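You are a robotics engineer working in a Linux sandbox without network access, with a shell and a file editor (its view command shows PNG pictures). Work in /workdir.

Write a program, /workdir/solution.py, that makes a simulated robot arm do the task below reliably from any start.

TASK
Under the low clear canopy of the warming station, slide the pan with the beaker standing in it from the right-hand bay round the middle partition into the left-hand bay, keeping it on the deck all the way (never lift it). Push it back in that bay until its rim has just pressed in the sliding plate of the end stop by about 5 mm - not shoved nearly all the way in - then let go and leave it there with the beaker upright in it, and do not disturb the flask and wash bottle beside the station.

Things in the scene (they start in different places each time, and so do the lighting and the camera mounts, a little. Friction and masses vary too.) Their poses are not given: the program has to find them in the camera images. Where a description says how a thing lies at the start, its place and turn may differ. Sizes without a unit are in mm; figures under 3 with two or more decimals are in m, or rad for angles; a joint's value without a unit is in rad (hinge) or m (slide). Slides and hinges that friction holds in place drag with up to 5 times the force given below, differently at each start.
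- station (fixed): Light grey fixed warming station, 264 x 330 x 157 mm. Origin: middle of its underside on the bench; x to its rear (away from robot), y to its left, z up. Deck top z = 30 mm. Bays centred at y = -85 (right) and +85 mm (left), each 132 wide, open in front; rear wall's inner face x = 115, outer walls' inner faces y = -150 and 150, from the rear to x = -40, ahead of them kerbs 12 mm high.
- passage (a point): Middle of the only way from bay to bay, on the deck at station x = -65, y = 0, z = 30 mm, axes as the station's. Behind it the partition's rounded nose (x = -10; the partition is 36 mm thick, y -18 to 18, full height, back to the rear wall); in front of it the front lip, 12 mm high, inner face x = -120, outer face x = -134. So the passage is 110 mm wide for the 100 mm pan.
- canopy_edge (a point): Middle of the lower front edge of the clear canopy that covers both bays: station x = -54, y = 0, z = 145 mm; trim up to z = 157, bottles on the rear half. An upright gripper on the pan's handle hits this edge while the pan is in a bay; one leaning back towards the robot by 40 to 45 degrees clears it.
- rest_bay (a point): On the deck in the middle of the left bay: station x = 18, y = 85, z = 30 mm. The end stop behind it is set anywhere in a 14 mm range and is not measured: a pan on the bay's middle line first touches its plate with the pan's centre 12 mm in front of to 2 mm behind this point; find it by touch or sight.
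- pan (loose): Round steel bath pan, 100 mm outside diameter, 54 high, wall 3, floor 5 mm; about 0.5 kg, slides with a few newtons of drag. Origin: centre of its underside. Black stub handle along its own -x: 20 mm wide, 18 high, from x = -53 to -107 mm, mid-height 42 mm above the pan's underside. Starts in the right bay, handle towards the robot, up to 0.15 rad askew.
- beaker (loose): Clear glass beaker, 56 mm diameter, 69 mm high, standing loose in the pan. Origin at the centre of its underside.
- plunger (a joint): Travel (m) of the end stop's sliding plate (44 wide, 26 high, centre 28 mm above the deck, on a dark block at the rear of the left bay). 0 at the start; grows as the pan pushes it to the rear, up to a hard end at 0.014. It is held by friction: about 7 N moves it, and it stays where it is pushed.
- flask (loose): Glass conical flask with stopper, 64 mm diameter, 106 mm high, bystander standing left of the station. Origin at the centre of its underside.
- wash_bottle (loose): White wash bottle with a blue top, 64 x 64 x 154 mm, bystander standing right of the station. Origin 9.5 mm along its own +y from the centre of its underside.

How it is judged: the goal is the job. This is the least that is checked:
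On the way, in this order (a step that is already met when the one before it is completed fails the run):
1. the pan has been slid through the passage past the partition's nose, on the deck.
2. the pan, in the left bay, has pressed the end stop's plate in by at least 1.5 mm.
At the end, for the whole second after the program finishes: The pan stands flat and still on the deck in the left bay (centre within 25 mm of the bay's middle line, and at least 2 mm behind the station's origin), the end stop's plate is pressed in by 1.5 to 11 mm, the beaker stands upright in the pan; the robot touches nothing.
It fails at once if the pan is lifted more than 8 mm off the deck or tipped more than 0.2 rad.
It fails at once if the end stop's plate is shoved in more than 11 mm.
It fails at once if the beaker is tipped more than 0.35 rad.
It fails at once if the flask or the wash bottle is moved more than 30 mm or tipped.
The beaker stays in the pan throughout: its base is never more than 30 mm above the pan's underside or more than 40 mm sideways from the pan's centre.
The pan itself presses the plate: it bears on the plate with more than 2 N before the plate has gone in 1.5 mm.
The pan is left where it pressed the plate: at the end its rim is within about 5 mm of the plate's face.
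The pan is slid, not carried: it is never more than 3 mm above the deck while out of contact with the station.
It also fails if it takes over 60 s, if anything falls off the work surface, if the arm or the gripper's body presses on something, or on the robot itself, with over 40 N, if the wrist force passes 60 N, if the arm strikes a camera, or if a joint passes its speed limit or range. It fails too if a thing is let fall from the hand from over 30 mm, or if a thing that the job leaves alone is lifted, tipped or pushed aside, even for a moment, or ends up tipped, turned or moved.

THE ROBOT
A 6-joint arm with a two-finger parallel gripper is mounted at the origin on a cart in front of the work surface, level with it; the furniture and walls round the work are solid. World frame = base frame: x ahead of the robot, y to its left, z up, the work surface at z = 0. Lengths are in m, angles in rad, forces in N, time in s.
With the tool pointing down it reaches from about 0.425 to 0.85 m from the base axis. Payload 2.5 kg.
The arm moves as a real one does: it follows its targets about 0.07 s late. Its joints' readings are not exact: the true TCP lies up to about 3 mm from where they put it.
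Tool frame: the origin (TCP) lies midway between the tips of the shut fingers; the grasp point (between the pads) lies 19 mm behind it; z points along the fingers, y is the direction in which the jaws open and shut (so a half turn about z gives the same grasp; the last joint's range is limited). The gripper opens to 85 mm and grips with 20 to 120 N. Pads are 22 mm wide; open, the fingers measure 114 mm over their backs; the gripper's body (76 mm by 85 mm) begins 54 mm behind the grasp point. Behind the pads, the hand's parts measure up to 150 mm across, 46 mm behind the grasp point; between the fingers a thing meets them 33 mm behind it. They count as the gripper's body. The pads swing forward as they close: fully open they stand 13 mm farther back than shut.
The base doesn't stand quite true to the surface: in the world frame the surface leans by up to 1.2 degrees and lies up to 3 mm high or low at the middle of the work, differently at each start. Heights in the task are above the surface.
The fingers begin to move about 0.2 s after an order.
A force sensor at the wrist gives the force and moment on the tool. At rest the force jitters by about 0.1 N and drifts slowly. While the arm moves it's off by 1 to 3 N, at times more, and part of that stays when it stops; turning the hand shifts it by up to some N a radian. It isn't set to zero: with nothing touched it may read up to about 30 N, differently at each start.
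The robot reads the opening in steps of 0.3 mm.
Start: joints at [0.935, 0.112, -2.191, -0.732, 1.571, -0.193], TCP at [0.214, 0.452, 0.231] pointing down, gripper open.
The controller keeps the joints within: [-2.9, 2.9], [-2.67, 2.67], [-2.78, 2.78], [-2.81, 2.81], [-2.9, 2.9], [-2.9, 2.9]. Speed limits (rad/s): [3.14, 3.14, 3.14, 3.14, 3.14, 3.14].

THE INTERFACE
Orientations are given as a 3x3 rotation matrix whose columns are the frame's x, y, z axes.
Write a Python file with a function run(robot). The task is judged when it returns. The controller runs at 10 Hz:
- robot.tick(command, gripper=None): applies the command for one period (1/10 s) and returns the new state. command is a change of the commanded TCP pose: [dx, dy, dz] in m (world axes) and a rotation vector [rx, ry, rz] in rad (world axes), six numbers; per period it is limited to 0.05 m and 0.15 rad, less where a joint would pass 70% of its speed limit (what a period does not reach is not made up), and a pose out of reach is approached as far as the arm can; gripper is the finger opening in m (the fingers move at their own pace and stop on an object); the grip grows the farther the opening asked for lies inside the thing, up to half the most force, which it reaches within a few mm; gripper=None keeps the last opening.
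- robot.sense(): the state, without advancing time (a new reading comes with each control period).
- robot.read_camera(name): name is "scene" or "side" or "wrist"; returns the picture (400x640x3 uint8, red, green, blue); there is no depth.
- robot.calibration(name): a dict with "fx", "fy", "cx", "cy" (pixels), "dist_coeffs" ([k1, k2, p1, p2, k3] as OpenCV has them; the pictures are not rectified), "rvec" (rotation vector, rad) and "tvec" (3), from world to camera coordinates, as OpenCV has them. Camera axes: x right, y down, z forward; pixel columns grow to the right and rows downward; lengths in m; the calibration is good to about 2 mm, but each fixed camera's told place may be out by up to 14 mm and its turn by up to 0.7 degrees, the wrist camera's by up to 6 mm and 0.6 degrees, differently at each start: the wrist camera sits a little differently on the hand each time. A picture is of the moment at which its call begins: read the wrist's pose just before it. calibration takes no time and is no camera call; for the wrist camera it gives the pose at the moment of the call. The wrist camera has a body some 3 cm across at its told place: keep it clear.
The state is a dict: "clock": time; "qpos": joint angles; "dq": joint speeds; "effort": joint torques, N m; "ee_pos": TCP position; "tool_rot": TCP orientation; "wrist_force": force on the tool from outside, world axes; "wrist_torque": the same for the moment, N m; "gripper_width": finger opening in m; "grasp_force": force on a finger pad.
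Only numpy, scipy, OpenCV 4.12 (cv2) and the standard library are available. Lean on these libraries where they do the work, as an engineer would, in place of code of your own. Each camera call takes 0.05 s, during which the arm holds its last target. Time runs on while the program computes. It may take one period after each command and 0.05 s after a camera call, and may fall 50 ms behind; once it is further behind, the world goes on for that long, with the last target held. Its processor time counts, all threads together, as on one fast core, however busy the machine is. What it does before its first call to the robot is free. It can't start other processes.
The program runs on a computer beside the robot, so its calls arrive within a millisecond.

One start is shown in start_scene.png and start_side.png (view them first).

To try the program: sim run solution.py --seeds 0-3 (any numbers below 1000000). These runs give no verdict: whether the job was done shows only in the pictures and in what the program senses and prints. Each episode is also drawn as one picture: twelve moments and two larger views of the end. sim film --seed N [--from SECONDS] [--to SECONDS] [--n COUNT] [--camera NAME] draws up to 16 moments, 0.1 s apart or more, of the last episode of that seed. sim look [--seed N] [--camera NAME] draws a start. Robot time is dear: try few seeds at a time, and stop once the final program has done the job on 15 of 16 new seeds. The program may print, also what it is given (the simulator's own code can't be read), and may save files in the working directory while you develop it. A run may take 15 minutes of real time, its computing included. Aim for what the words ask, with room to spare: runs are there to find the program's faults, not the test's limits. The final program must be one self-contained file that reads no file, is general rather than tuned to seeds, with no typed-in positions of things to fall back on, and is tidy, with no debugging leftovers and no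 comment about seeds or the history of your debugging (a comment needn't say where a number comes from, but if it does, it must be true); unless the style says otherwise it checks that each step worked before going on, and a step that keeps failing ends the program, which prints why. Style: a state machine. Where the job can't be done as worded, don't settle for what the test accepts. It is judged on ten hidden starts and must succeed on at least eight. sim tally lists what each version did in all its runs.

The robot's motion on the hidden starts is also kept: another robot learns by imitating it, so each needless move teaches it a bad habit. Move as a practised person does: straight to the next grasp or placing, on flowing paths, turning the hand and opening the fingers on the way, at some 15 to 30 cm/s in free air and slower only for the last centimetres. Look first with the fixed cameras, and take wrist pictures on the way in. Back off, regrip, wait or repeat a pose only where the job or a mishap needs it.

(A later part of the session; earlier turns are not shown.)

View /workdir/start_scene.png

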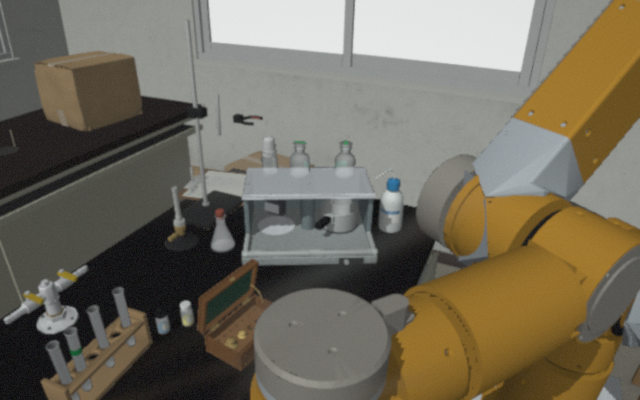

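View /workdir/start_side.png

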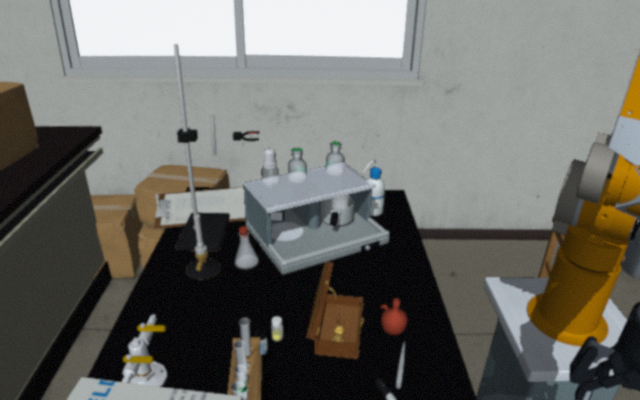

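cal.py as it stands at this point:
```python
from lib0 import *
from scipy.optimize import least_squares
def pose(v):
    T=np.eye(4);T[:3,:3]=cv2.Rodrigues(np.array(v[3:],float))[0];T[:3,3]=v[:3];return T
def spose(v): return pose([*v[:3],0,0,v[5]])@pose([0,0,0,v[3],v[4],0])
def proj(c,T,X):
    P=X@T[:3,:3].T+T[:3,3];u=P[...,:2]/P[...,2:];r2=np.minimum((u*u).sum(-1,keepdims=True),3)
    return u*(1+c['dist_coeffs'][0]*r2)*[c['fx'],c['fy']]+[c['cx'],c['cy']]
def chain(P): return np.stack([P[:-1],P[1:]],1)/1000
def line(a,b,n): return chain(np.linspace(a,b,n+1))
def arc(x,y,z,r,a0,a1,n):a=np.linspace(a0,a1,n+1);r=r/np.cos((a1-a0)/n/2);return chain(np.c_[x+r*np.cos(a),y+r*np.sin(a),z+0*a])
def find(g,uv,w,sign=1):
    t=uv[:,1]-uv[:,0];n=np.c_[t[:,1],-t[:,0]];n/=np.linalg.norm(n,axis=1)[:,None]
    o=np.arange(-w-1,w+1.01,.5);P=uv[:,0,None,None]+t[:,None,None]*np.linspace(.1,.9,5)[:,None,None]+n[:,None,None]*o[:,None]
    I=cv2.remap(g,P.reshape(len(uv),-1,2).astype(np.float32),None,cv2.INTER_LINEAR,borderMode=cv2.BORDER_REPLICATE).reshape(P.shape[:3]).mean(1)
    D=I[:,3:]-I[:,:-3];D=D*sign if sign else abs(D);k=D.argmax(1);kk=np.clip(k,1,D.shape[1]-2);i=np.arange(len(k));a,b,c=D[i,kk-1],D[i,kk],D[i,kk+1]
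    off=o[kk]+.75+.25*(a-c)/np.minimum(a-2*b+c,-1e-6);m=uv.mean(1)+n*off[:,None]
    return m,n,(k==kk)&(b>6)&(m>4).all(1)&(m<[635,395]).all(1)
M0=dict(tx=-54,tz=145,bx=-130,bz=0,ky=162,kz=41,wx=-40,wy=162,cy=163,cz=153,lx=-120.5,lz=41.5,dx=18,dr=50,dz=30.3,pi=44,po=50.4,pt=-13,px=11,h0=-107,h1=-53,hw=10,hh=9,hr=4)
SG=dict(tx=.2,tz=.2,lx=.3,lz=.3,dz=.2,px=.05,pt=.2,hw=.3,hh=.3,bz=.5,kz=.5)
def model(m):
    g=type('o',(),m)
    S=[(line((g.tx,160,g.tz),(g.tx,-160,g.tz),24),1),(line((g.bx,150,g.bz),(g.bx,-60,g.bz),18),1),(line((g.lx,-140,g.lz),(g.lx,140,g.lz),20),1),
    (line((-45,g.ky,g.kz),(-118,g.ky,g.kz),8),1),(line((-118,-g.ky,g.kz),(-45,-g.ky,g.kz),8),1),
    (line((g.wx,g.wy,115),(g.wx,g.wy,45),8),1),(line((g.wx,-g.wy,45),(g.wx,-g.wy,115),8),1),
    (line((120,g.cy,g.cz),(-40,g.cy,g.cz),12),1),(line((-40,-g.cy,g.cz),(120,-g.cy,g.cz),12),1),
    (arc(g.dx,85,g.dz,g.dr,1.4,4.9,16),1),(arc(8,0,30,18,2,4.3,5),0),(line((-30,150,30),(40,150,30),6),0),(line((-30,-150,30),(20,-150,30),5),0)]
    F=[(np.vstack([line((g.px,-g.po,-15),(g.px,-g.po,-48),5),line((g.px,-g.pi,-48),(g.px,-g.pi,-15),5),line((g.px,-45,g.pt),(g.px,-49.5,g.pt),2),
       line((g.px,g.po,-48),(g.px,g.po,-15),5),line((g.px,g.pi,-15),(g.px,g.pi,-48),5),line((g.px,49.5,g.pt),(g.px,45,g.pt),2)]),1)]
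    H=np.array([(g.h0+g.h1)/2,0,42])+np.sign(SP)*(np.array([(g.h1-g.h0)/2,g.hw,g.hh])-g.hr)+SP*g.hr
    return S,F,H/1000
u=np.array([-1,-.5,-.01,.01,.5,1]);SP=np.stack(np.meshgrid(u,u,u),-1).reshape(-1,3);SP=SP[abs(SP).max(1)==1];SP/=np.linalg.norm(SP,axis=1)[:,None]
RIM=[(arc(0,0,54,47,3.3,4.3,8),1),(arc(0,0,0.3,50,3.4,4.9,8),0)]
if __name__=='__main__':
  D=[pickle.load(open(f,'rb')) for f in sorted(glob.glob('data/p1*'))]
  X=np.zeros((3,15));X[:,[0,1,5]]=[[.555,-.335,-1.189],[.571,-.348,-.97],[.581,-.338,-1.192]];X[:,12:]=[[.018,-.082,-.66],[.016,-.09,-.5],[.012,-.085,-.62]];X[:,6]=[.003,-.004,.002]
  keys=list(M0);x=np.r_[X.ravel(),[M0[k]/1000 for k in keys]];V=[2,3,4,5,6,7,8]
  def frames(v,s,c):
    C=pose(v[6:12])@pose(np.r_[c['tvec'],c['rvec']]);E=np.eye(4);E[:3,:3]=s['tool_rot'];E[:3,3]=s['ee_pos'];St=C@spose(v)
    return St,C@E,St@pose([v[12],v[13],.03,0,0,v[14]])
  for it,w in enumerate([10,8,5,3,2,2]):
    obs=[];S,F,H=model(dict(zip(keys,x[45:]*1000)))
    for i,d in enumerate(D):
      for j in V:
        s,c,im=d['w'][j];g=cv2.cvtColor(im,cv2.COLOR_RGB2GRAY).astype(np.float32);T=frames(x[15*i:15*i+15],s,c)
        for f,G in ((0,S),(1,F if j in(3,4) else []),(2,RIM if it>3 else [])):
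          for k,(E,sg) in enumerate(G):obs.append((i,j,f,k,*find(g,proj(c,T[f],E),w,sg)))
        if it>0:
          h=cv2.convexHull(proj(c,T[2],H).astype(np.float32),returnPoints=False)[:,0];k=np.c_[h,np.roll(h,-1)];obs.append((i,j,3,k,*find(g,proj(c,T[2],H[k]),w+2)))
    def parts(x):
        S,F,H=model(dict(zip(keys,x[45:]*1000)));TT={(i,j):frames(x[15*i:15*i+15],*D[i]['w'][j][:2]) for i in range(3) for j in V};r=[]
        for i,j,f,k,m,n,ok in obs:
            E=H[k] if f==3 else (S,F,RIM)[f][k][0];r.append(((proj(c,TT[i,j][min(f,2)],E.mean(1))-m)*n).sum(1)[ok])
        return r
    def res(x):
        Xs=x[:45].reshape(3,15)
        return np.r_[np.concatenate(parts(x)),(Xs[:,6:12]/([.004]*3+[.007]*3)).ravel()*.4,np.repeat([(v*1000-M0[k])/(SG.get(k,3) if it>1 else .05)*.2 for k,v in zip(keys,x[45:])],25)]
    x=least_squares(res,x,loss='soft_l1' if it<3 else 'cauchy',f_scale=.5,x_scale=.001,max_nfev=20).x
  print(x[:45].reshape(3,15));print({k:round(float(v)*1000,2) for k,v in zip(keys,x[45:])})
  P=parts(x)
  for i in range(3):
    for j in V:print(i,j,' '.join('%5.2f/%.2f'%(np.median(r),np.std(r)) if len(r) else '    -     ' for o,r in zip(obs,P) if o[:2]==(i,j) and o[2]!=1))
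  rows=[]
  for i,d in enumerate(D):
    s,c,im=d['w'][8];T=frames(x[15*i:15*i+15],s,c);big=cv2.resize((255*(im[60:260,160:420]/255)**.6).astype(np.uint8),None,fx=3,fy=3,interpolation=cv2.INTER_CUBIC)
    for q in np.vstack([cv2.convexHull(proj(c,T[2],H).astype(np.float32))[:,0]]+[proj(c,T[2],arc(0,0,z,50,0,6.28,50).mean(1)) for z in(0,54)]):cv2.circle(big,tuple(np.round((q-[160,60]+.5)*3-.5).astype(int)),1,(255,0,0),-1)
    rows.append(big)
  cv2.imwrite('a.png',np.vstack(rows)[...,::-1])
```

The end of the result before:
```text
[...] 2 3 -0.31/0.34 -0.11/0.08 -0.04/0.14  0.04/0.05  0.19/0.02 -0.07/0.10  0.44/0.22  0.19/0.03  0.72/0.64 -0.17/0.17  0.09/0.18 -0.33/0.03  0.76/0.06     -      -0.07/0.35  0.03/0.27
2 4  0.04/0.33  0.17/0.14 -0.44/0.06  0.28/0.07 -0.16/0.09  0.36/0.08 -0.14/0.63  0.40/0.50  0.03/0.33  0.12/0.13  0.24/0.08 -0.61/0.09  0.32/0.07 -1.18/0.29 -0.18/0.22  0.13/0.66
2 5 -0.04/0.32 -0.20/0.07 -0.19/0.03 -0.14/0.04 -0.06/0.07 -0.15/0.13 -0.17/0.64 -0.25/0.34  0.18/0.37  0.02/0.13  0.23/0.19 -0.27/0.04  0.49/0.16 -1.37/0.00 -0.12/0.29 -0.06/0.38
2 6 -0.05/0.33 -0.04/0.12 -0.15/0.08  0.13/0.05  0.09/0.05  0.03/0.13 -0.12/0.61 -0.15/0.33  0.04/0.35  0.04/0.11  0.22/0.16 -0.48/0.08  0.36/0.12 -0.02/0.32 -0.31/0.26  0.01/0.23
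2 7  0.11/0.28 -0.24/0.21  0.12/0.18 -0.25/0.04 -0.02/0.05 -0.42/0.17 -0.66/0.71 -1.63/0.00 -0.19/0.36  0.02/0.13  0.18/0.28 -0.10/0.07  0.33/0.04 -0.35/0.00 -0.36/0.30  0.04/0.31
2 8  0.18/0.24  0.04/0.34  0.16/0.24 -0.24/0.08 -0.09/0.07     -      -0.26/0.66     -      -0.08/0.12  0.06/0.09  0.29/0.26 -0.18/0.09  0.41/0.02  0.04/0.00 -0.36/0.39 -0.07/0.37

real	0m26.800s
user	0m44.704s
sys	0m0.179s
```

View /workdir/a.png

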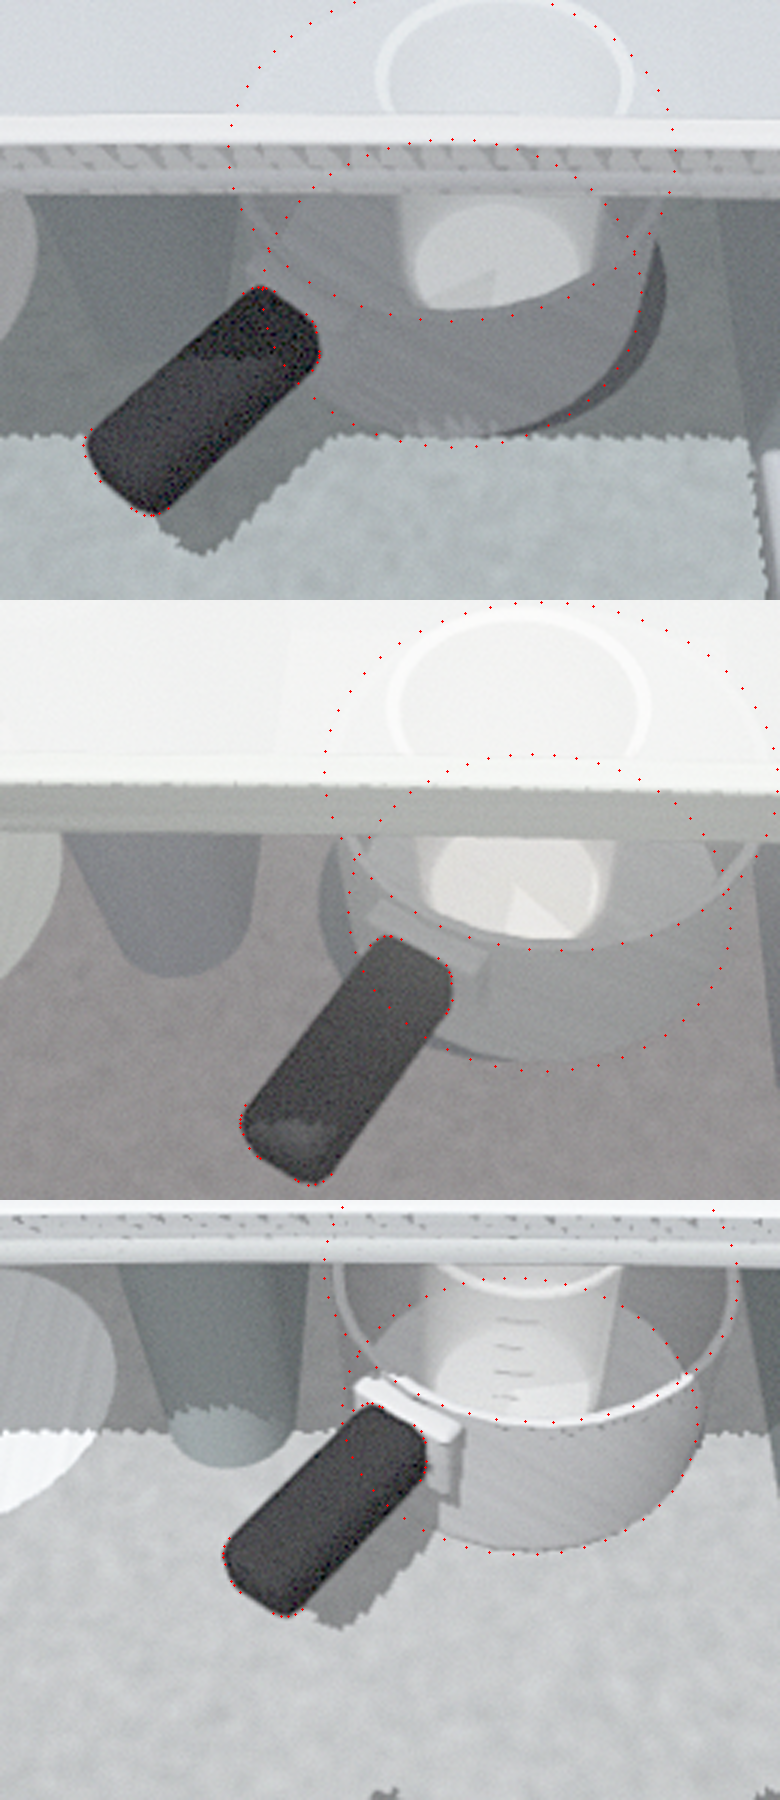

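```bash
cd /workdir; for s in 10 11 12 13 14 15 16 17 18 19 20 21 22 23 24 25; do sim look --seed $s --camera wrist >/dev/null; done; cat > v5.py <<'E'
from cal import *
import os
fs=sorted(glob.glob('data/p1*'))
pts=[[(290,71),(348,71),(138,304),(210,302),(1389,65),(1332,66),(1550,294),(1479,293)],[(229,576),(286,577),(58,803),(130,803),(1323,575),(1265,575),(1463,800),(1390,800)],[(290,1105),(347,1105),(140,1328),(209,1328),(1367,1111),(1312,1111),(1514,1337),(1444,1336)]]
for f,p in zip(fs,pts):
    s,c,im=pickle.load(open(f,'rb'))['w'][4];p=np.array(p,float);p[:,1]%=520;p=(p+.5)/4-.5+[110,270]
    E=np.eye(4);E[:3,:3]=s['tool_rot'];E[:3,3]=s['ee_pos'];T0=pose(np.r_[c['tvec'],c['rvec']])@E;T=np.linalg.inv(T0)
    r=np.c_[cv2.undistortPoints(p[:,None],Kof(c),c['dist_coeffs'])[:,0],np.ones(8)]@T[:3,:3].T
    print(((T[:3,3]+r*(.011-T[0,3])/r[:,:1])[:,1:]*1000).round(1).ravel(),s['gripper_width'])
I=[cv2.imread(f)[260:400,100:540] for f in sorted(glob.glob('pics/look*'),key=os.path.getmtime)[-16:]]
for i in I:
    for q in proj(c,T0,np.array([[.011,y*k,z] for y in(.044,.0504) for k in(1,-1) for z in(-.013,-.0505)])):cv2.circle(i,tuple(np.round(q).astype(int)),1,(0,0,255),-1)
cv2.imwrite('a.png',np.vstack([np.hstack(I[i:i+4]) for i in(0,4,8,12)]))
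E
python3 v5.py
```

View /workdir/a.png

```text
[-43.4 -27.8 -38.5 -27.7 -42.9 -59.5 -38.3 -59.1  48.8 -26.6  43.9 -26.7  48.8 -58.3  44.2 -58.1] 0.08528
[-49.5 -25.3 -44.6 -25.4 -49.2 -57.5 -44.4 -57.3  43.7 -24.7  38.8 -24.7  43.6 -56.6  38.8 -56.5] 0.08528
[-43.7 -26.8 -38.9 -26.7 -43.5 -57.8 -38.9 -57.6  46.6 -27.6  42.  -27.6  46.3 -58.6  41.7 -58.3] 0.08528
```

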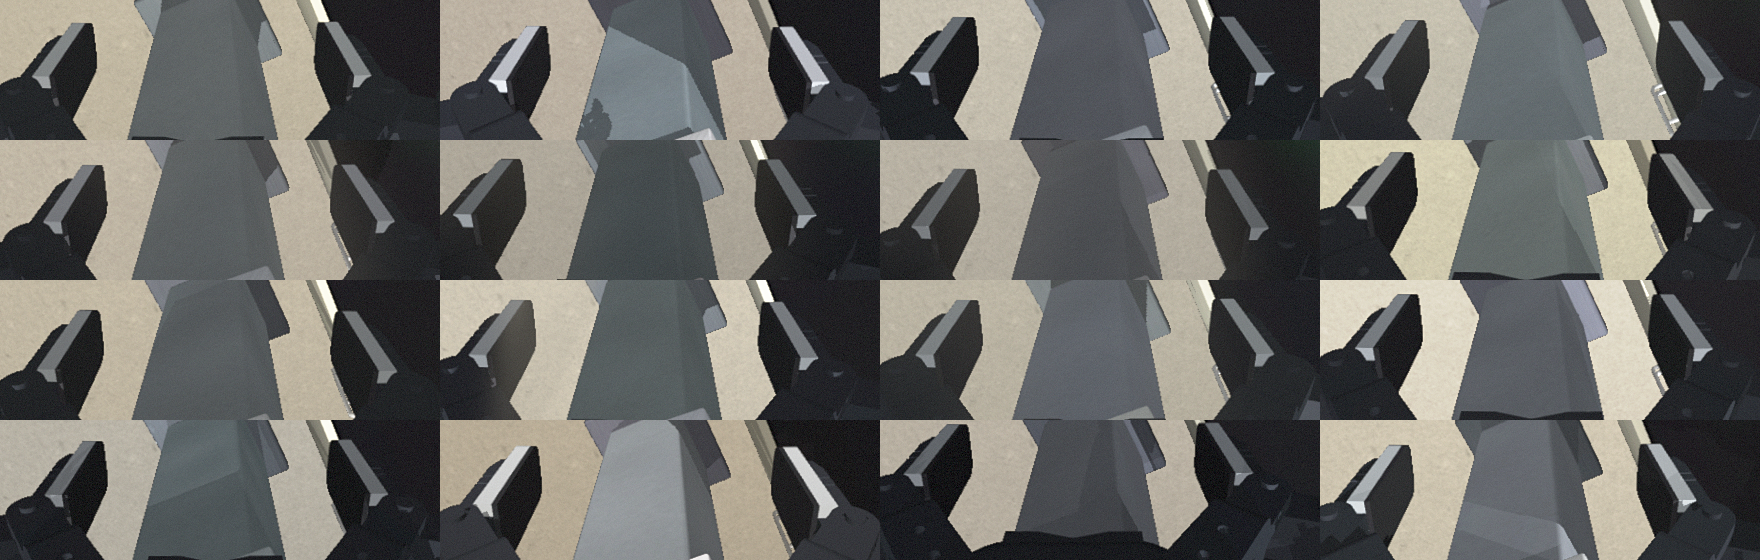

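```bash
cd /workdir; python3 - <<'E'
s=open('cal.py').read()
s=s.replace("pi=44,po=50.4,pt=-13,px=11","pi=41.5,po=46.3,pt=-26.5,px=11,bias=0").replace("px=.05,pt=.2,","px=10,pt=10,").replace("bz=.5","bz=3")
s=s.replace(".sum(1)[ok])\n",".sum(1)[ok]-x[45+keys.index('bias')]*1000*(1 if f==3 else (S,F,RIM)[f][k][1]))\n")
s=s.replace("np.r_[np.concatenate(parts(x)),(Xs[:,6:12]/([.004]*3+[.007]*3)).ravel()*.4,","np.r_[np.concatenate(parts(x)),np.repeat(np.r_[(Xs[:,6:12]/([.003]*3+[.005]*3)).ravel(),Xs[:,2]/.003]*.1,100),")
s=s.replace("else .05)*.2 for k,v in zip(keys,x[45:])],25)","else .05)*.05 for k,v in zip(keys,x[45:])],400)").replace("[10,8,5,3,2,2]","[12,8,5,3,2,2]").replace("RIM if it>3 else []","RIM[:1] if it>3 else []")
open('cal.py','w').write(s)
E
python3 cal.py | head -12
```

```text
[[ 0.5553 -0.3382  0.0051  0.0028  0.0033 -1.1981  0.0045  0.0015  0.0001 -0.0068 -0.0115  0.0047  0.0276 -0.0886 -0.702 ]
 [ 0.5687 -0.3524  0.0022 -0.0148  0.001  -0.9752 -0.0017  0.0005  0.0008 -0.0077 -0.0075  0.0042  0.0062 -0.0869 -0.2895]
 [ 0.5855 -0.3419 -0.0004  0.0089  0.0034 -1.1819  0.002   0.0031 -0.0005 -0.0053  0.0005  0.0129  0.012  -0.0822 -0.6362]]
{'tx': -53.91, 'tz': 145.1, 'bx': -135.2, 'bz': 7.55, 'ky': 161.68, 'kz': 40.4, 'wx': -39.06, 'wy': 161.77, 'cy': 163.7, 'cz': 151.85, 'lx': -120.75, 'lz': 40.81, 'dx': 18.24, 'dr': 50.12, 'dz': 29.62, 'pi': 41.27, 'po': 46.34, 'pt': -25.01, 'px': 12.92, 'bias': -0.33, 'h0': -107.34, 'h1': -53.91, 'hw': 9.74, 'hh': 8.75, 'hr': 5.82}
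0 2 -0.10/0.19  0.00/0.03 -0.18/0.06  0.29/0.04  0.14/0.12  0.26/0.14  0.18/0.06     -       0.06/0.36 -0.05/0.19  0.11/0.13 -0.72/0.08  0.55/0.16 -1.19/0.00  0.23/1.80
0 3 -0.03/0.38  0.01/0.05 -0.31/0.06  0.42/0.04 -0.04/0.06  0.25/0.17  0.01/0.06  0.47/0.01  0.13/0.31 -0.00/0.28 -0.30/0.10 -0.83/0.10  0.24/0.12 -0.13/0.00  0.10/0.80
0 4  0.06/0.35 -0.15/0.11 -0.33/0.08  0.26/0.06 -0.32/0.05  0.30/0.13 -0.16/0.07  0.15/0.62 -0.01/0.29  0.02/0.24 -0.74/0.00 -0.88/0.12  0.31/0.14     -      -0.43/1.33
0 5  0.04/0.25 -0.18/0.09 -0.42/0.75  0.08/0.05 -0.09/0.04  0.11/0.13 -0.14/0.07 -0.14/0.23  0.07/0.40 -0.01/0.18     -      -0.79/0.15  0.46/0.20     -       0.19/1.65
0 6 -0.03/0.30 -0.11/0.13 -0.19/0.14 -0.29/0.09  0.09/0.12 -0.26/0.20 -0.06/0.11  0.33/1.42  0.16/0.34 -0.11/0.40  0.20/0.59 -0.29/0.10  0.33/0.05 -1.24/0.00  0.10/0.61
0 7  0.02/0.21 -0.07/0.42  0.22/0.30 -0.46/0.25  0.08/0.21     -      -0.12/0.10     -       0.01/0.36 -0.12/0.56 -0.48/0.51 -0.11/0.08  0.39/0.16     -       0.03/0.98
0 8 -0.09/0.23  0.09/0.75  0.64/0.72     -       0.01/0.06     -      -0.19/0.07     -      -0.09/0.35 -0.23/0.78     -      -0.07/0.17  0.38/0.09  0.38/0.00  0.08/2.39
1 2 -0.04/0.32  0.05/0.04 -0.02/0.09  0.28/0.10  0.04/0.07  0.13/0.06  0.51/0.05     -          -      -0.06/0.13 -0.00/0.10 -0.71/0.07  0.74/0.16  0.11/0.00 -1.01/0.00
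```

```bash
cd /workdir; cat > solution.py <<'E'
"""Slide the pan round the warming station's partition and press the end stop with it.

State machine: LOOK -> APPROACH -> GRIP -> SLIDE -> PRESS -> RELEASE.
The fixed cameras find the station and the handle roughly. Wrist pictures taken on the way in
fix the station, the pan and the camera's own mount by fitting model edges. The plate is found
by touch. Poses are 4x4 matrices; lengths are in m, except where models are drawn in mm.
"""
import itertools

import cv2
import numpy as np
from scipy.interpolate import BPoly
from scipy.optimize import least_squares
from scipy.spatial.transform import Rotation

cv2.setNumThreads(1)

# Station and pan, in the station's frame.
DECK = 0.030
BAY_X, BAY_Y = 0.018, 0.085
PASSAGE_X = -0.065
CANOPY_X = -0.054
TOUCH_RANGE = (BAY_X - 0.012, BAY_X + 0.002)    # pan's centre when it meets the plate
HANDLE_Z = 0.042

# Grasp.
LEAN = np.radians(42)
GRIP_RADIUS = 0.097         # from the pan's centre to where the tool's axis crosses the handle
GRIP_DEPTH = 0.019          # from there to the TCP
KNUCKLE = (0.045, 0.067)    # how far the knuckles stand behind and beside that point
CANOPY_GAP = 0.005
JAWS_READY, JAWS_SHUT, JAWS_FREE = 0.050, 0.005, 0.042

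# Motion.
PERIOD = 0.1
LAG = 0.65                  # share of a step by which the arm trails its target
AIR_SPEED, SLIDE_SPEED, PRESS_SPEED = 0.29, 0.10, 0.012
PICTURES_AT = (0.27, 0.19, 0.11)                # distance left to the grasp
RUN_UP_X = TOUCH_RANGE[0] - 0.010               # where the slow push begins
FINAL_TURN = -0.12          # pan's turn in the left bay; keeps the forearm off the bench
PRESS_DEPTH = 0.005


class Failure(Exception):
    """A step did not work."""


# ---------------------------------------------------------------------------- geometry

def pose(position=(0, 0, 0), rotvec=(0, 0, 0)):
    frame = np.eye(4)
    frame[:3, :3] = cv2.Rodrigues(np.array(rotvec, float))[0]
    frame[:3, 3] = position
    return frame


def planar(x, y, turn, z=0.0):
    return pose((x, y, z), (0, 0, turn))


def tool_pose(state):
    frame = pose(state["ee_pos"])
    frame[:3, :3] = state["tool_rot"]
    return frame


def turn_between(start, end):
    """Rotation vector, in world axes, that turns one pose into another."""
    return Rotation.from_matrix(end[:3, :3] @ start[:3, :3].T).as_rotvec()


def ease(u):
    u = np.clip(u, 0, 1)
    return u * u * (3 - 2 * u)


class Path:
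    """Bezier pieces joined end to end, addressed by the share of their length."""

    def __init__(self, *pieces):
        u = np.linspace(0, 1, 80)
        self.points = np.vstack([BPoly(np.array(p)[:, None], [0, 1])(u) for p in pieces])
        self.along = np.r_[0, np.linalg.norm(np.diff(self.points, axis=0), axis=1).cumsum()]
        self.length = self.along[-1]

    def at(self, share):
        return np.array([np.interp(share * self.length, self.along, c) for c in self.points.T])


def paced(length, speed, speed_up, slow_down, end_speed=0.0):
    """Share of a path covered after each period."""
    s = np.linspace(0, length, 1000)
    v = np.minimum(np.sqrt(2 * speed_up * s), np.sqrt(end_speed**2 + 2 * slow_down * (length - s)))
    v = np.minimum(v, speed)
    t = np.r_[0, (2 * np.diff(s) / (v[1:] + v[:-1])).cumsum()]
    return np.interp(np.linspace(0, t[-1], int(t[-1] / PERIOD) + 2)[1:], t, s) / length


HAND_ON_PAN = (pose((-GRIP_RADIUS, 0, HANDLE_Z), (0, -LEAN, 0)) @ pose(rotvec=(np.pi, 0, 0))
               @ pose((0, 0, GRIP_DEPTH)))


# ---------------------------------------------------------------------------- edge models
# An edge is a set of short segments that run with the brighter side on their left.

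def chain(points_mm):
    return np.stack([points_mm[:-1], points_mm[1:]], axis=1) / 1000


def line(start, end, count):
    return chain(np.linspace(start, end, count + 1))


def arc(centre, radius, first, last, count):
    a = np.linspace(first, last, count + 1)
    radius = radius / np.cos((a[1] - a[0]) / 2)
    return chain(centre + radius * np.c_[np.cos(a), np.sin(a), 0 * a])


def both_sides(*edges):
    edges = np.vstack(edges)
    return np.vstack([edges, edges[:, ::-1] * (1, -1, 1)])


def rounded_box(centre, half, radius):
    """Points on the corners of a box with rounded edges."""
    rays = np.array(list(itertools.product((-1, -0.5, -0.01, 0.01, 0.5, 1), repeat=3)))
    rays = rays[np.abs(rays).max(axis=1) == 1]
    rays /= np.linalg.norm(rays, axis=1, keepdims=True)
    return centre + np.sign(rays) * (np.array(half) - radius) + rays * radius


STATION_EDGES = np.vstack([
    line((-54, 160, 145), (-54, -160, 145), 20),                    # canopy trim
    line((-135.2, 150, 7.5), (-135.2, -60, 7.5), 14),               # foot of the front face
    line((-120.7, -140, 41), (-120.7, 140, 41), 14),                # front lip
    arc((18, 85, 30), 50, 1.4, 4.9, 14),                            # disc in the left bay
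    both_sides(line((-45, 161.7, 40.4), (-118, 161.7, 40.4), 7),    # kerbs
               line((-39, 161.8, 115), (-39, 161.8, 45), 7),        # ends of the outer walls
               line((80, 163.7, 152), (-40, 163.7, 152), 7))])      # sides of the canopy

# The light side faces of the open pads as the wrist camera sees them, in the tool's frame.
PAD_EDGES = both_sides(line((12.9, 46.3, -54), (12.9, 46.3, -27), 5),
                       line((12.9, 41.3, -27), (12.9, 41.3, -54), 5),
                       line((12.9, 45.6, -25), (12.9, 42, -25), 2))

HANDLE_MM = rounded_box((-80, 0, 42), (27, 10, 9), 5.5)

# The station's long level edges for the search from afar:
# height, axis across the edge, middle (x, y), length, sign of the contrast along that axis.
STATION_OUTLINE = [(0.145, 0, (-0.054, 0), 0.33, 1), (0.152, 0, (0.128, 0), 0.33, -1),
                   (0.152, 1, (0.037, 0.164), 0.18, -1), (0.152, 1, (0.037, -0.164), 0.18, 1),
                   (0.040, 1, (-0.087, 0.163), 0.09, -1), (0.040, 1, (-0.087, -0.163), 0.09, 1),
                   (0.007, 0, (-0.135, 0), 0.33, 1)]


# ---------------------------------------------------------------------------- vision

class Picture:
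    """A grey picture, with the told poses of the camera and the tool when it was taken."""

    def __init__(self, robot, camera):
        self.tool = tool_pose(robot.sense())
        told = robot.calibration(camera)
        self.grey = cv2.cvtColor(robot.read_camera(camera), cv2.COLOR_RGB2GRAY).astype(np.float32)
        self.view = pose(told["tvec"], told["rvec"])
        self.matrix = np.array([[told["fx"], 0, told["cx"]], [0, told["fy"], told["cy"]], [0, 0, 1]])
        self.distortion = np.asarray(told["dist_coeffs"], float)

    def project(self, frame, points):
        """Pixels of points given in a frame whose pose is in camera coordinates."""
        pixels = cv2.projectPoints(points.reshape(-1, 3), cv2.Rodrigues(frame[:3, :3])[0],
                                   frame[:3, 3], self.matrix, self.distortion)[0]
        return pixels.reshape(*points.shape[:-1], 2)

    def sample(self, pixels):
        """Grey levels at the pixels; NaN outside the picture."""
        grid = pixels.reshape(len(pixels), -1, 2).astype(np.float32)
        levels = cv2.remap(self.grey, grid, None, cv2.INTER_LINEAR, borderValue=np.nan)
        return levels.reshape(pixels.shape[:-1])

    def segments(self, frame, edges):
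        """The segments' ends in the picture, and their normals towards the bright side."""
        ends = self.project(frame, edges)
        normals = (ends[:, 1] - ends[:, 0])[:, ::-1] * (1, -1)
        return ends, normals / np.linalg.norm(normals, axis=1, keepdims=True)

    def best_shift(self, frame, edges, span, step, reach):
        """Score and x, y shift of the frame that put most contrast across the edges."""
        normals = self.segments(frame, edges)[1]
        here, *moved = self.project(frame, edges.mean(axis=1) + step * np.eye(3, k=-1)[:, None])
        ticks = np.arange(-round(span / step), round(span / step) + 1)
        shifts = np.array(list(itertools.product(ticks, ticks)))
        pixels = here + np.tensordot(shifts, moved - here, 1)
        bright, dark = self.sample(pixels + reach * normals), self.sample(pixels - reach * normals)
        scores = np.nan_to_num(np.tanh(4 * (bright - dark) / (bright + dark + 10))).mean(axis=1)
        return scores.max(), shifts[scores.argmax()] * step

    def match(self, frame, edges, reach):
        """Middles, found pixels and normals of the segments that have an edge within reach."""
        ends, normals = self.segments(frame, edges)
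        offsets = np.arange(-reach - 1, reach + 1.1, 0.5)
        bases = np.linspace(ends[:, 0], ends[:, 1], 11, axis=1)[:, 1::2, None]
        profiles = self.sample(bases + normals[:, None, None] * offsets[:, None]).mean(axis=1)
        rises = np.nan_to_num(profiles[:, 3:] - profiles[:, :-3])
        peak = rises[:, 1:-1].argmax(axis=1) + 1
        before, top, after = (rises[np.arange(len(peak)), peak + i] for i in (-1, 0, 1))
        fine = 0.25 * (before - after) / np.minimum(before - 2 * top + after, -1e-6)
        found = ends.mean(axis=1) + normals * (offsets[peak] + 0.75 + fine)[:, None]
        good = (top > 6) & (top >= np.maximum(before, after)) & np.isfinite(profiles).all(axis=1)
        return edges.mean(axis=1)[good], found[good], normals[good]

    def handle_edges(self, frame):
        """Silhouette of the handle of a pan with this pose in camera coordinates."""
        pixels = self.project(frame, HANDLE_MM / 1000).astype(np.float32)
        ring = cv2.convexHull(pixels, returnPoints=False)[:, 0]
        ring = np.r_[ring, ring[0]]
        along = np.r_[0, np.linalg.norm(np.diff(pixels[ring], axis=0), axis=1).cumsum()]
        cuts = (np.arange(36)[:, None] + (0.2, 0.8)) / 36 * along[-1]
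        return np.stack([np.interp(cuts, along, c) for c in HANDLE_MM[ring].T], axis=-1) / 1000


def find_station(pictures):
    """Search the bench, seen from above, for the station. Returns its pose by each camera."""
    cell, size = 0.006, 200
    flat = [cv2.GaussianBlur(np.sqrt(cv2.undistort(p.grey, p.matrix, p.distortion)), (0, 0), 0.8)
            for p in pictures]

    def outline_scores(picture, image, grid):
        scores, plans = 0, {}
        for height, axis, middle, length, sign in STATION_OUTLINE:
            if height not in plans:
                level = (picture.view @ grid @ pose((0, 0, height)))[:3, [0, 1, 3]]
                plans[height] = cv2.warpPerspective(
                    image, picture.matrix @ level * (cell, cell, 1), (size, size),
                    flags=cv2.INTER_LINEAR | cv2.WARP_INVERSE_MAP, borderMode=cv2.BORDER_REPLICATE)
            slope = np.clip(cv2.Sobel(plans[height], -1, 1 - axis, axis, scale=sign / 6), -1, 1)
            cells = round(length / cell)
            slope = cv2.blur(slope, (cells, 1) if axis else (1, cells))
            scores = scores + np.roll(slope, [-round(m / cell) for m in middle], (1, 0))
        return scores / len(STATION_OUTLINE)

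    best, poses = 0.25, None
    slack = np.ones((7, 7), np.uint8)       # the cameras' told places disagree by this much
    for turn in np.arange(-1.8, 1.8, 0.05):
        grid = planar(0.6, 0, turn) @ planar(-size * cell / 2, -size * cell / 2, 0)
        maps = [outline_scores(p, image, grid) for p, image in zip(pictures, flat)]
        joint = np.mean([cv2.dilate(m, slack) for m in maps], axis=0)
        if joint.max() > best:
            best = joint.max()
            near = cv2.dilate((joint == best).astype(np.uint8), slack)
            poses = [grid @ planar(*np.multiply(cv2.minMaxLoc(m, near)[3], cell), 0) for m in maps]
    if poses is None:
        raise Failure("the fixed cameras do not show the station")
    return poses


def find_pan(picture, station_in_camera, turns, step):
    """Search the right bay for the handle. Returns the score and the pan's x, y and turn."""
    results = []
    for turn in turns:
        guess = planar(BAY_X, -BAY_Y, turn, DECK)
        frame = station_in_camera @ guess
        score, shift = picture.best_shift(frame, picture.handle_edges(frame), 0.024, step, 2)
        results.append((score, *(guess @ planar(*shift, 0))[:2, 3], turn))
    score, *pan = max(results)
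    return score, np.array(pan)


class Survey:
    """What the cameras have shown: the station's pose and the pan's x, y and turn on its deck."""

    MOUNT_SPREAD = np.array([0.003] * 3 + [0.005] * 3)
    BENCH_SPREAD = np.array([0.012, 0.012, 0.004])      # lean, lean, height
    PIXEL_SPREAD = 0.7

    def __init__(self, fixed_pictures):
        stations = find_station(fixed_pictures)
        self.station = np.mean(stations, axis=0)
        pans = [find_pan(p, p.view @ s, np.arange(-0.9, 0.91, 0.1), 0.003)
                for p, s in zip(fixed_pictures, stations)]
        self.pan = max(pans, key=lambda found: found[0])[1]
        self.mount = np.zeros(6)        # correction of the wrist camera's told pose
        self.pictures = []

    def frames(self, picture, change=np.zeros(15)):
        """Station, tool and pan in camera coordinates, after a change to the estimate."""
        station, mount, pan = self.changed(change)
        view = pose(mount[:3], mount[3:]) @ picture.view
        return view @ station, view @ picture.tool, view @ station @ planar(*pan, DECK)

    def changed(self, change):
        return (self.station @ pose(change[:3], change[3:6]), self.mount + change[6:12],
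                self.pan + change[12:])

    def add(self, picture):
        """Take in a wrist picture. Yields between pieces of work so that the arm keeps moving."""
        self.pictures.append(picture)
        if len(self.pictures) == 1 or not self.agrees_with(picture, 4):
            self.search(picture)
            for reach in (7, 4):
                yield
                self.fit(reach)
        for reach in (3, 2):
            yield
            self.fit(reach)

    def search(self, picture):
        """Bring the pads, the station and the pan to within a few pixels."""
        tool = picture.view @ picture.tool
        pads = PAD_EDGES @ tool[:3, :3].T + tool[:3, 3]
        self.mount = np.r_[picture.best_shift(np.eye(4), pads, 0.009, 0.0006, 3)[1], np.zeros(4)]
        frame = self.frames(picture)[0]
        trials = [(*picture.best_shift(frame @ planar(0, 0, turn), STATION_EDGES, 0.033, 0.003, 3),
                   turn) for turn in np.linspace(-0.075, 0.075, 7)]
        _, shift, turn = max(trials, key=lambda trial: trial[0])
        self.station = self.station @ planar(0, 0, turn) @ planar(*shift, 0)
        self.pan = find_pan(picture, self.frames(picture)[0], np.arange(-0.96, 1, 0.06), 0.002)[1]

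    def matches(self, picture, reach):
        frames = self.frames(picture)
        models = STATION_EDGES, PAD_EDGES, picture.handle_edges(frames[2])
        return [picture.match(frame, edges, reach) for frame, edges in zip(frames, models)]

    def misses(self, picture, matches, change=np.zeros(15)):
        """Pixels between model and found edges, for the station, the pads and the handle."""
        return [((picture.project(frame, points) - found) * normals).sum(axis=1)
                if len(points) else np.zeros(0)
                for frame, (points, found, normals) in zip(self.frames(picture, change), matches)]

    def fit(self, reach):
        """Adjust the station, the mount and the pan together to all wrist pictures."""
        matched = [(p, self.matches(p, reach)) for p in self.pictures]

        def residuals(change):
            miss = np.concatenate([m for p, found in matched for m in self.misses(p, found, change)])
            miss = miss / np.sqrt(1 + (2 * miss / reach) ** 2)      # wrong edges lose their pull
            station, mount, _ = self.changed(change)
            return np.r_[miss / self.PIXEL_SPREAD, mount / self.MOUNT_SPREAD,
                         station[2, [0, 1, 3]] / self.BENCH_SPREAD]

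        change = least_squares(residuals, np.zeros(15), max_nfev=4).x
        self.station, self.mount, self.pan = self.changed(change)

    def agrees_with(self, picture, pixels):
        """Whether the station, the pads and the handle show where the estimate puts them."""
        misses = self.misses(picture, self.matches(picture, pixels + 1))
        return all((np.abs(m) < pixels).sum() >= least for m, least in zip(misses, (40, 12, 26)))


# ---------------------------------------------------------------------------- arm

class Arm:
    """Sends absolute poses to a controller that takes changes of pose."""

    def __init__(self, robot):
        self.robot = robot
        self.state = robot.sense()
        self.target = tool_pose(self.state)
        self.force_zero = self.state["wrist_force"]

    @property
    def force(self):
        return self.state["wrist_force"] - self.force_zero

    def step(self, target, jaws=None):
        change = np.r_[target[:3, 3] - self.target[:3, 3], turn_between(self.target, target)]
        self.state = self.robot.tick(change, gripper=jaws)
        self.target = target.copy()
        return change

    def step_in_air(self, target, jaws=None):
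        """A step that also learns, from where the arm gets to, what target the controller holds."""
        lag = LAG * self.step(target, jaws)
        reached = tool_pose(self.state)
        error = np.r_[reached[:3, 3] - target[:3, 3], turn_between(target, reached)] + lag
        if np.linalg.norm(error[:3]) > 0.03:
            raise Failure("the arm does not follow its path")
        self.target[:3, 3] += 0.2 * error[:3]
        self.target[:3, :3] = pose(rotvec=0.2 * error[3:])[:3, :3] @ target[:3, :3]

    def hold(self, jaws=None):
        self.step(self.target, jaws)


# ---------------------------------------------------------------------------- the job

class Job:
    """Each state does one step, checks it, and returns the next state."""

    def __init__(self, robot):
        self.robot = robot
        self.arm = self.survey = None
        self.give = np.zeros(3)

    def hand_for(self, x, y, turn):
        """Pose of the hand that holds the pan at this place on the deck."""
        return self.survey.station @ pose(self.give) @ planar(x, y, turn, DECK) @ HAND_ON_PAN

    def held_pan(self):
        """Position of the held pan in the station's frame."""
        return (np.linalg.inv(self.survey.station) @ tool_pose(self.arm.state)
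                @ np.linalg.inv(HAND_ON_PAN))[:3, 3]

    def load(self):
        """Force on the hand in the station's axes."""
        return self.survey.station[:3, :3].T @ self.arm.force

    def grip_place(self):
        """The pan's x, y and turn once gripped. If the handle is so askew that a knuckle would
        come near the canopy, the hand stays straighter and the jaws turn the pan as they shut."""
        x, y, turn = self.survey.pan
        back, side = GRIP_RADIUS + KNUCKLE[0], KNUCKLE[1]
        most = np.arccos((x - CANOPY_X + CANOPY_GAP) / np.hypot(back, side)) - np.arctan2(side, back)
        return x, y, np.clip(turn, -most, most)

    def look(self):
        self.survey = Survey([Picture(self.robot, camera) for camera in ("scene", "side")])
        self.arm = Arm(self.robot)
        return self.approach

    def approach(self):
        """One sweep round the base that ends along the fingers, re-aimed by wrist pictures."""
        arm, survey = self.arm, self.survey
        start = arm.target.copy()

        def aim():
            hand = self.hand_for(*self.grip_place())
            return np.r_[hand[:3, 3], hand[:3, 2], turn_between(start, hand)]

        def sweep(goal):
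            grasp, axis = goal[:3], goal[3:6]
            return Path([start[:3, 3], grasp - 0.33 * axis, grasp - 0.2 * axis, grasp - 0.04 * axis],
                        [grasp - 0.04 * axis, grasp])

        goal = aim()
        length = sweep(goal).length
        due, work = list(PICTURES_AT), iter(())
        for share in paced(length, AIR_SPEED, 0.6, 0.2):
            left = (1 - share) * length
            goal += 0.5 * (aim() - goal)
            target = pose(rotvec=goal[6:] * ease(share * length / (length - 0.08))) @ start
            target[:3, 3] = sweep(goal).at(share)
            arm.step_in_air(target, None if due else JAWS_READY)
            if due and left < due[0]:
                due.pop(0)
                work = itertools.chain(work, survey.add(Picture(self.robot, "wrist")))
            next(work, None)
            if left < 0.05 and not survey.agrees_with(survey.pictures[-1], 1.5):
                raise Failure("the wrist pictures do not match the station and the pan")
        return self.grip

    def grip(self):
        arm = self.arm
        readings = []
        for _ in range(20):
            width = arm.state["gripper_width"]
            arm.hold(JAWS_SHUT)
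            readings.append(arm.state["wrist_force"])
            if arm.state["grasp_force"] > 30 and abs(arm.state["gripper_width"] - width) < 0.0005:
                break
        if arm.state["grasp_force"] < 30 or not 0.016 < arm.state["gripper_width"] < 0.024:
            raise Failure(f"no hold on the handle: jaws at {arm.state['gripper_width']:.4f} m")
        arm.force_zero = readings[1]
        return self.slide

    def slide(self):
        x, y, turn = self.grip_place()
        route = Path([(x, y), (-0.045, y), (PASSAGE_X, -0.055), (PASSAGE_X, 0)],
                     [(PASSAGE_X, 0), (PASSAGE_X, 0.055), (-0.050, BAY_Y), (RUN_UP_X, BAY_Y)])
        for share in paced(route.length, SLIDE_SPEED, 0.25, 0.15, PRESS_SPEED):
            self.arm.step(self.hand_for(*route.at(share), turn + (FINAL_TURN - turn) * ease(share)))
            if np.linalg.norm(self.load()) > 30:
                raise Failure("jam")
        return self.press

    def press(self):
        x = RUN_UP_X
        drag = []
        touch = None
        while x < 0.03:
            x += PRESS_SPEED * PERIOD
            self.arm.step(self.hand_for(x, BAY_Y, FINAL_TURN))
            drag.append(-self.load()[0])
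            if touch is None and len(drag) > 4 and drag[-1] - np.median(drag[:5]) > 4:
                touch = self.held_pan()[0]
            if np.linalg.norm(self.load()) > 45 or touch is not None and self.held_pan()[0] > touch + 0.004:
                break
        for _ in range(3):
            self.arm.hold()
        Picture(self.robot, "wrist")
        return self.release

    def release(self):
        arm = self.arm
        for _ in range(15):
            arm.hold(JAWS_FREE)
            if arm.state["gripper_width"] > 0.03:
                break
        else:
            raise Failure("the jaws do not open")
        start = arm.target
        for share in paced(0.06, AIR_SPEED, 0.5, 0.5):
            arm.step(start @ pose((0, 0, -0.06 * share)))
        return None


def run(robot):
    state = Job(robot).look
    try:
        while state:
            state = state()
    except Failure as why:
        print(f"Stopped in {state.__name__.upper()}: {why}.")
E
cat > offl.py <<'E'
from solution import *
import pickle,glob,time
np.set_printoptions(precision=4,suppress=True,linewidth=200)
class Fake:
    def __init__(s,st,c,im):s.a=st,c,im
    def sense(s):return s.a[0]
    def calibration(s,n):return s.a[1]
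    def read_camera(s,n):return s.a[2]
def pic(st,c,im):return Picture(Fake(st,c,im),'')
def show(v):return '%s %s pan %s mount %s'%(v.station[:3,3],Rotation.from_matrix(v.station[:3,:3]).as_euler('xyz'),v.pan,v.mount)
if __name__=='__main__':
  for f in sorted(glob.glob('data/p1*')):
    d=pickle.load(open(f,'rb'));t=time.time();v=Survey([pic(d['w'][0][0],*d[n]) for n in('scene','side')]);print('%.2f'%(time.time()-t),show(v))
    for j in(3,4,6):
        p=pic(*d['w'][j]);T=[time.time()]
        for _ in v.add(p):T.append(time.time())
        print(np.diff(T+[time.time()]),show(v),[int((abs(m)<1.5).sum()) for m in v.misses(p,v.matches(p,2.5))])
E
OMP_NUM_THREADS=1 python3 offl.py
cat > harness.txt <<'E'


import pickle as _pk, time as _tm
class _Spy:
    def __init__(s,r):s.r=r;s.log=[];s.pics=[];s.name='';s.job=None
    def sense(s):return s.r.sense()
    def calibration(s,n):return s.r.calibration(n)
    def read_camera(s,n):
        a=(s.r.sense(),s.r.calibration(n),s.r.read_camera(n));s.pics.append((n,s.name,a));return a[2]
    def tick(s,c,gripper=None):
        st=s.r.tick(c,gripper=gripper);s.log.append((s.name,np.array(c),st,s.job.arm.target.copy(),s.job.give.copy()));return st
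def run(robot):
    spy=_Spy(robot);job=spy.job=Job(spy);state=job.look;why=None
    try:
        while state:
            spy.name=state.__name__;state=state()
    except Failure as e: why=str(e);print('STOPPED',spy.name,e)
    spy.name='end';robot.tick(np.zeros(6))
    for n in('wrist','scene','side'):spy.read_camera(n)
    v=job.survey;tag='%.4f'%spy.pics[0][2][1]['tvec'][0];print('tag',tag)
    _pk.dump(dict(log=spy.log,pics=spy.pics,station=v.station,pan=v.pan,mount=v.mount,zero=job.arm.force_zero,place=job.grip_place(),why=why),open('/workdir/data/r_%s.pkl'%tag,'wb'))
E
cat > ana.py <<'E'
from offl import *
import sys,kin2
d=pickle.load(open('data/r_%s.pkl'%sys.argv[1],'rb'));S=d['station'];print(S[:3,3],Rotation.from_matrix(S[:3,:3]).as_euler('xyz'),d['pan'],d['place'][2],d['mount'])
np.set_printoptions(formatter={'float':lambda x:'%7.2f'%x})
for n,c,s,T,g in d['log']:
    if len(sys.argv)>2 and n not in sys.argv[2]:continue
    P=np.linalg.inv(S)@tool_pose(s)@np.linalg.inv(HAND_ON_PAN);R=S[:3,:3].T
    print('%5.2f %s v%3.0f'%(s['clock'],n[:3],np.linalg.norm(c[:3])*1e4),P[:3,3]*1e3,'e',R@(s['ee_pos']-T[:3,3]-c[:3])*1e3,'F',R@(s['wrist_force']-d['zero']),'w%.1f g%.0f q4 %.2f wz %.3f'%(s['gripper_width']*1e3,s['grasp_force'],s['qpos'][3],kin2.fk(s['qpos'])[0][3,2]))
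E
```

```text
0.37 [ 0.5478 -0.3293  0.    ] [ 0.   0.  -1.2] pan [ 0.0219 -0.0804 -0.7   ] mount [0. 0. 0. 0. 0. 0.]
[0.0424 0.0176 0.0169 0.0175 0.0168] [ 0.5563 -0.3371  0.0025] [ 0.0132  0.0129 -1.2047] pan [ 0.0159 -0.0769 -0.6829] mount [ 0.0029  0.0023 -0.0011 -0.0018 -0.0033 -0.0048] [94, 24, 36]
[0.0022 0.031  0.0297] [ 0.5558 -0.339   0.004 ] [ 0.0077  0.0068 -1.2032] pan [ 0.016  -0.0767 -0.6806] mount [ 0.0038  0.0017 -0.0008 -0.0071 -0.0091 -0.0013] [97, 24, 36]
[0.0019 0.0405 0.0398] [ 0.5554 -0.3398  0.0046] [ 0.0041  0.0049 -1.2054] pan [ 0.0161 -0.0769 -0.6801] mount [ 0.0041  0.0014 -0.0005 -0.0095 -0.011  -0.0014] [85, 21, 36]
0.36 [ 0.5664 -0.3449  0.    ] [ 0.    0.   -0.95] pan [ 0.0087 -0.0932 -0.6   ] mount [0. 0. 0. 0. 0. 0.]
[0.0374 0.0188 0.0189 0.0209 0.0201] [ 0.5691 -0.3511 -0.0005] [-0.0069  0.0097 -0.9804] pan [ 0.0159 -0.0934 -0.5268] mount [-0.003   0.0013 -0.0005 -0.0027 -0.001  -0.0031] [90, 24, 36]
[0.0025 0.0332 0.0301] [ 0.5687 -0.3527  0.0007] [-0.0134  0.0053 -0.9803] pan [ 0.016  -0.0933 -0.5246] mount [-0.0021  0.0009 -0.0002 -0.0062 -0.0066  0.0001] [93, 24, 36]
[0.0021 0.0443 0.0417] [ 0.569  -0.3537  0.0012] [-0.0156  0.0024 -0.9796] pan [ 0.0159 -0.0934 -0.5248] mount [-0.0018  0.0006 -0.0003 -0.0093 -0.0082  0.0014] [84, 23, 36]
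0.34 [ 0.5854 -0.3018  0.    ] [ 0.   0.  -1.2] pan [ 0.0197 -0.0825 -0.6   ] mount [0. 0. 0. 0. 0. 0.]
[0.0366 0.0174 0.0165 0.0167 0.0167] [ 0.5825 -0.3406 -0.0001] [ 0.0119  0.0119 -1.1928] pan [ 0.0114 -0.0816 -0.632 ] mount [ 0.0016  0.0028  0.0015 -0.0021 -0.0001  0.0035] [91, 24, 36]
[0.0015 0.0291 0.0291] [ 0.5849 -0.3411  0.0015] [ 0.0145  0.0059 -1.1877] pan [ 0.011  -0.0819 -0.637 ] mount [ 0.0014  0.0022  0.0017 -0.0078  0.0028  0.0059] [96, 24, 35]
[0.0015 0.0407 0.0409] [ 0.5856 -0.3415  0.002 ] [ 0.0148  0.0038 -1.1872] pan [ 0.0112 -0.0819 -0.6357] mount [ 0.0012  0.0019  0.0018 -0.0099  0.0042  0.0058] [95, 24, 36]
```

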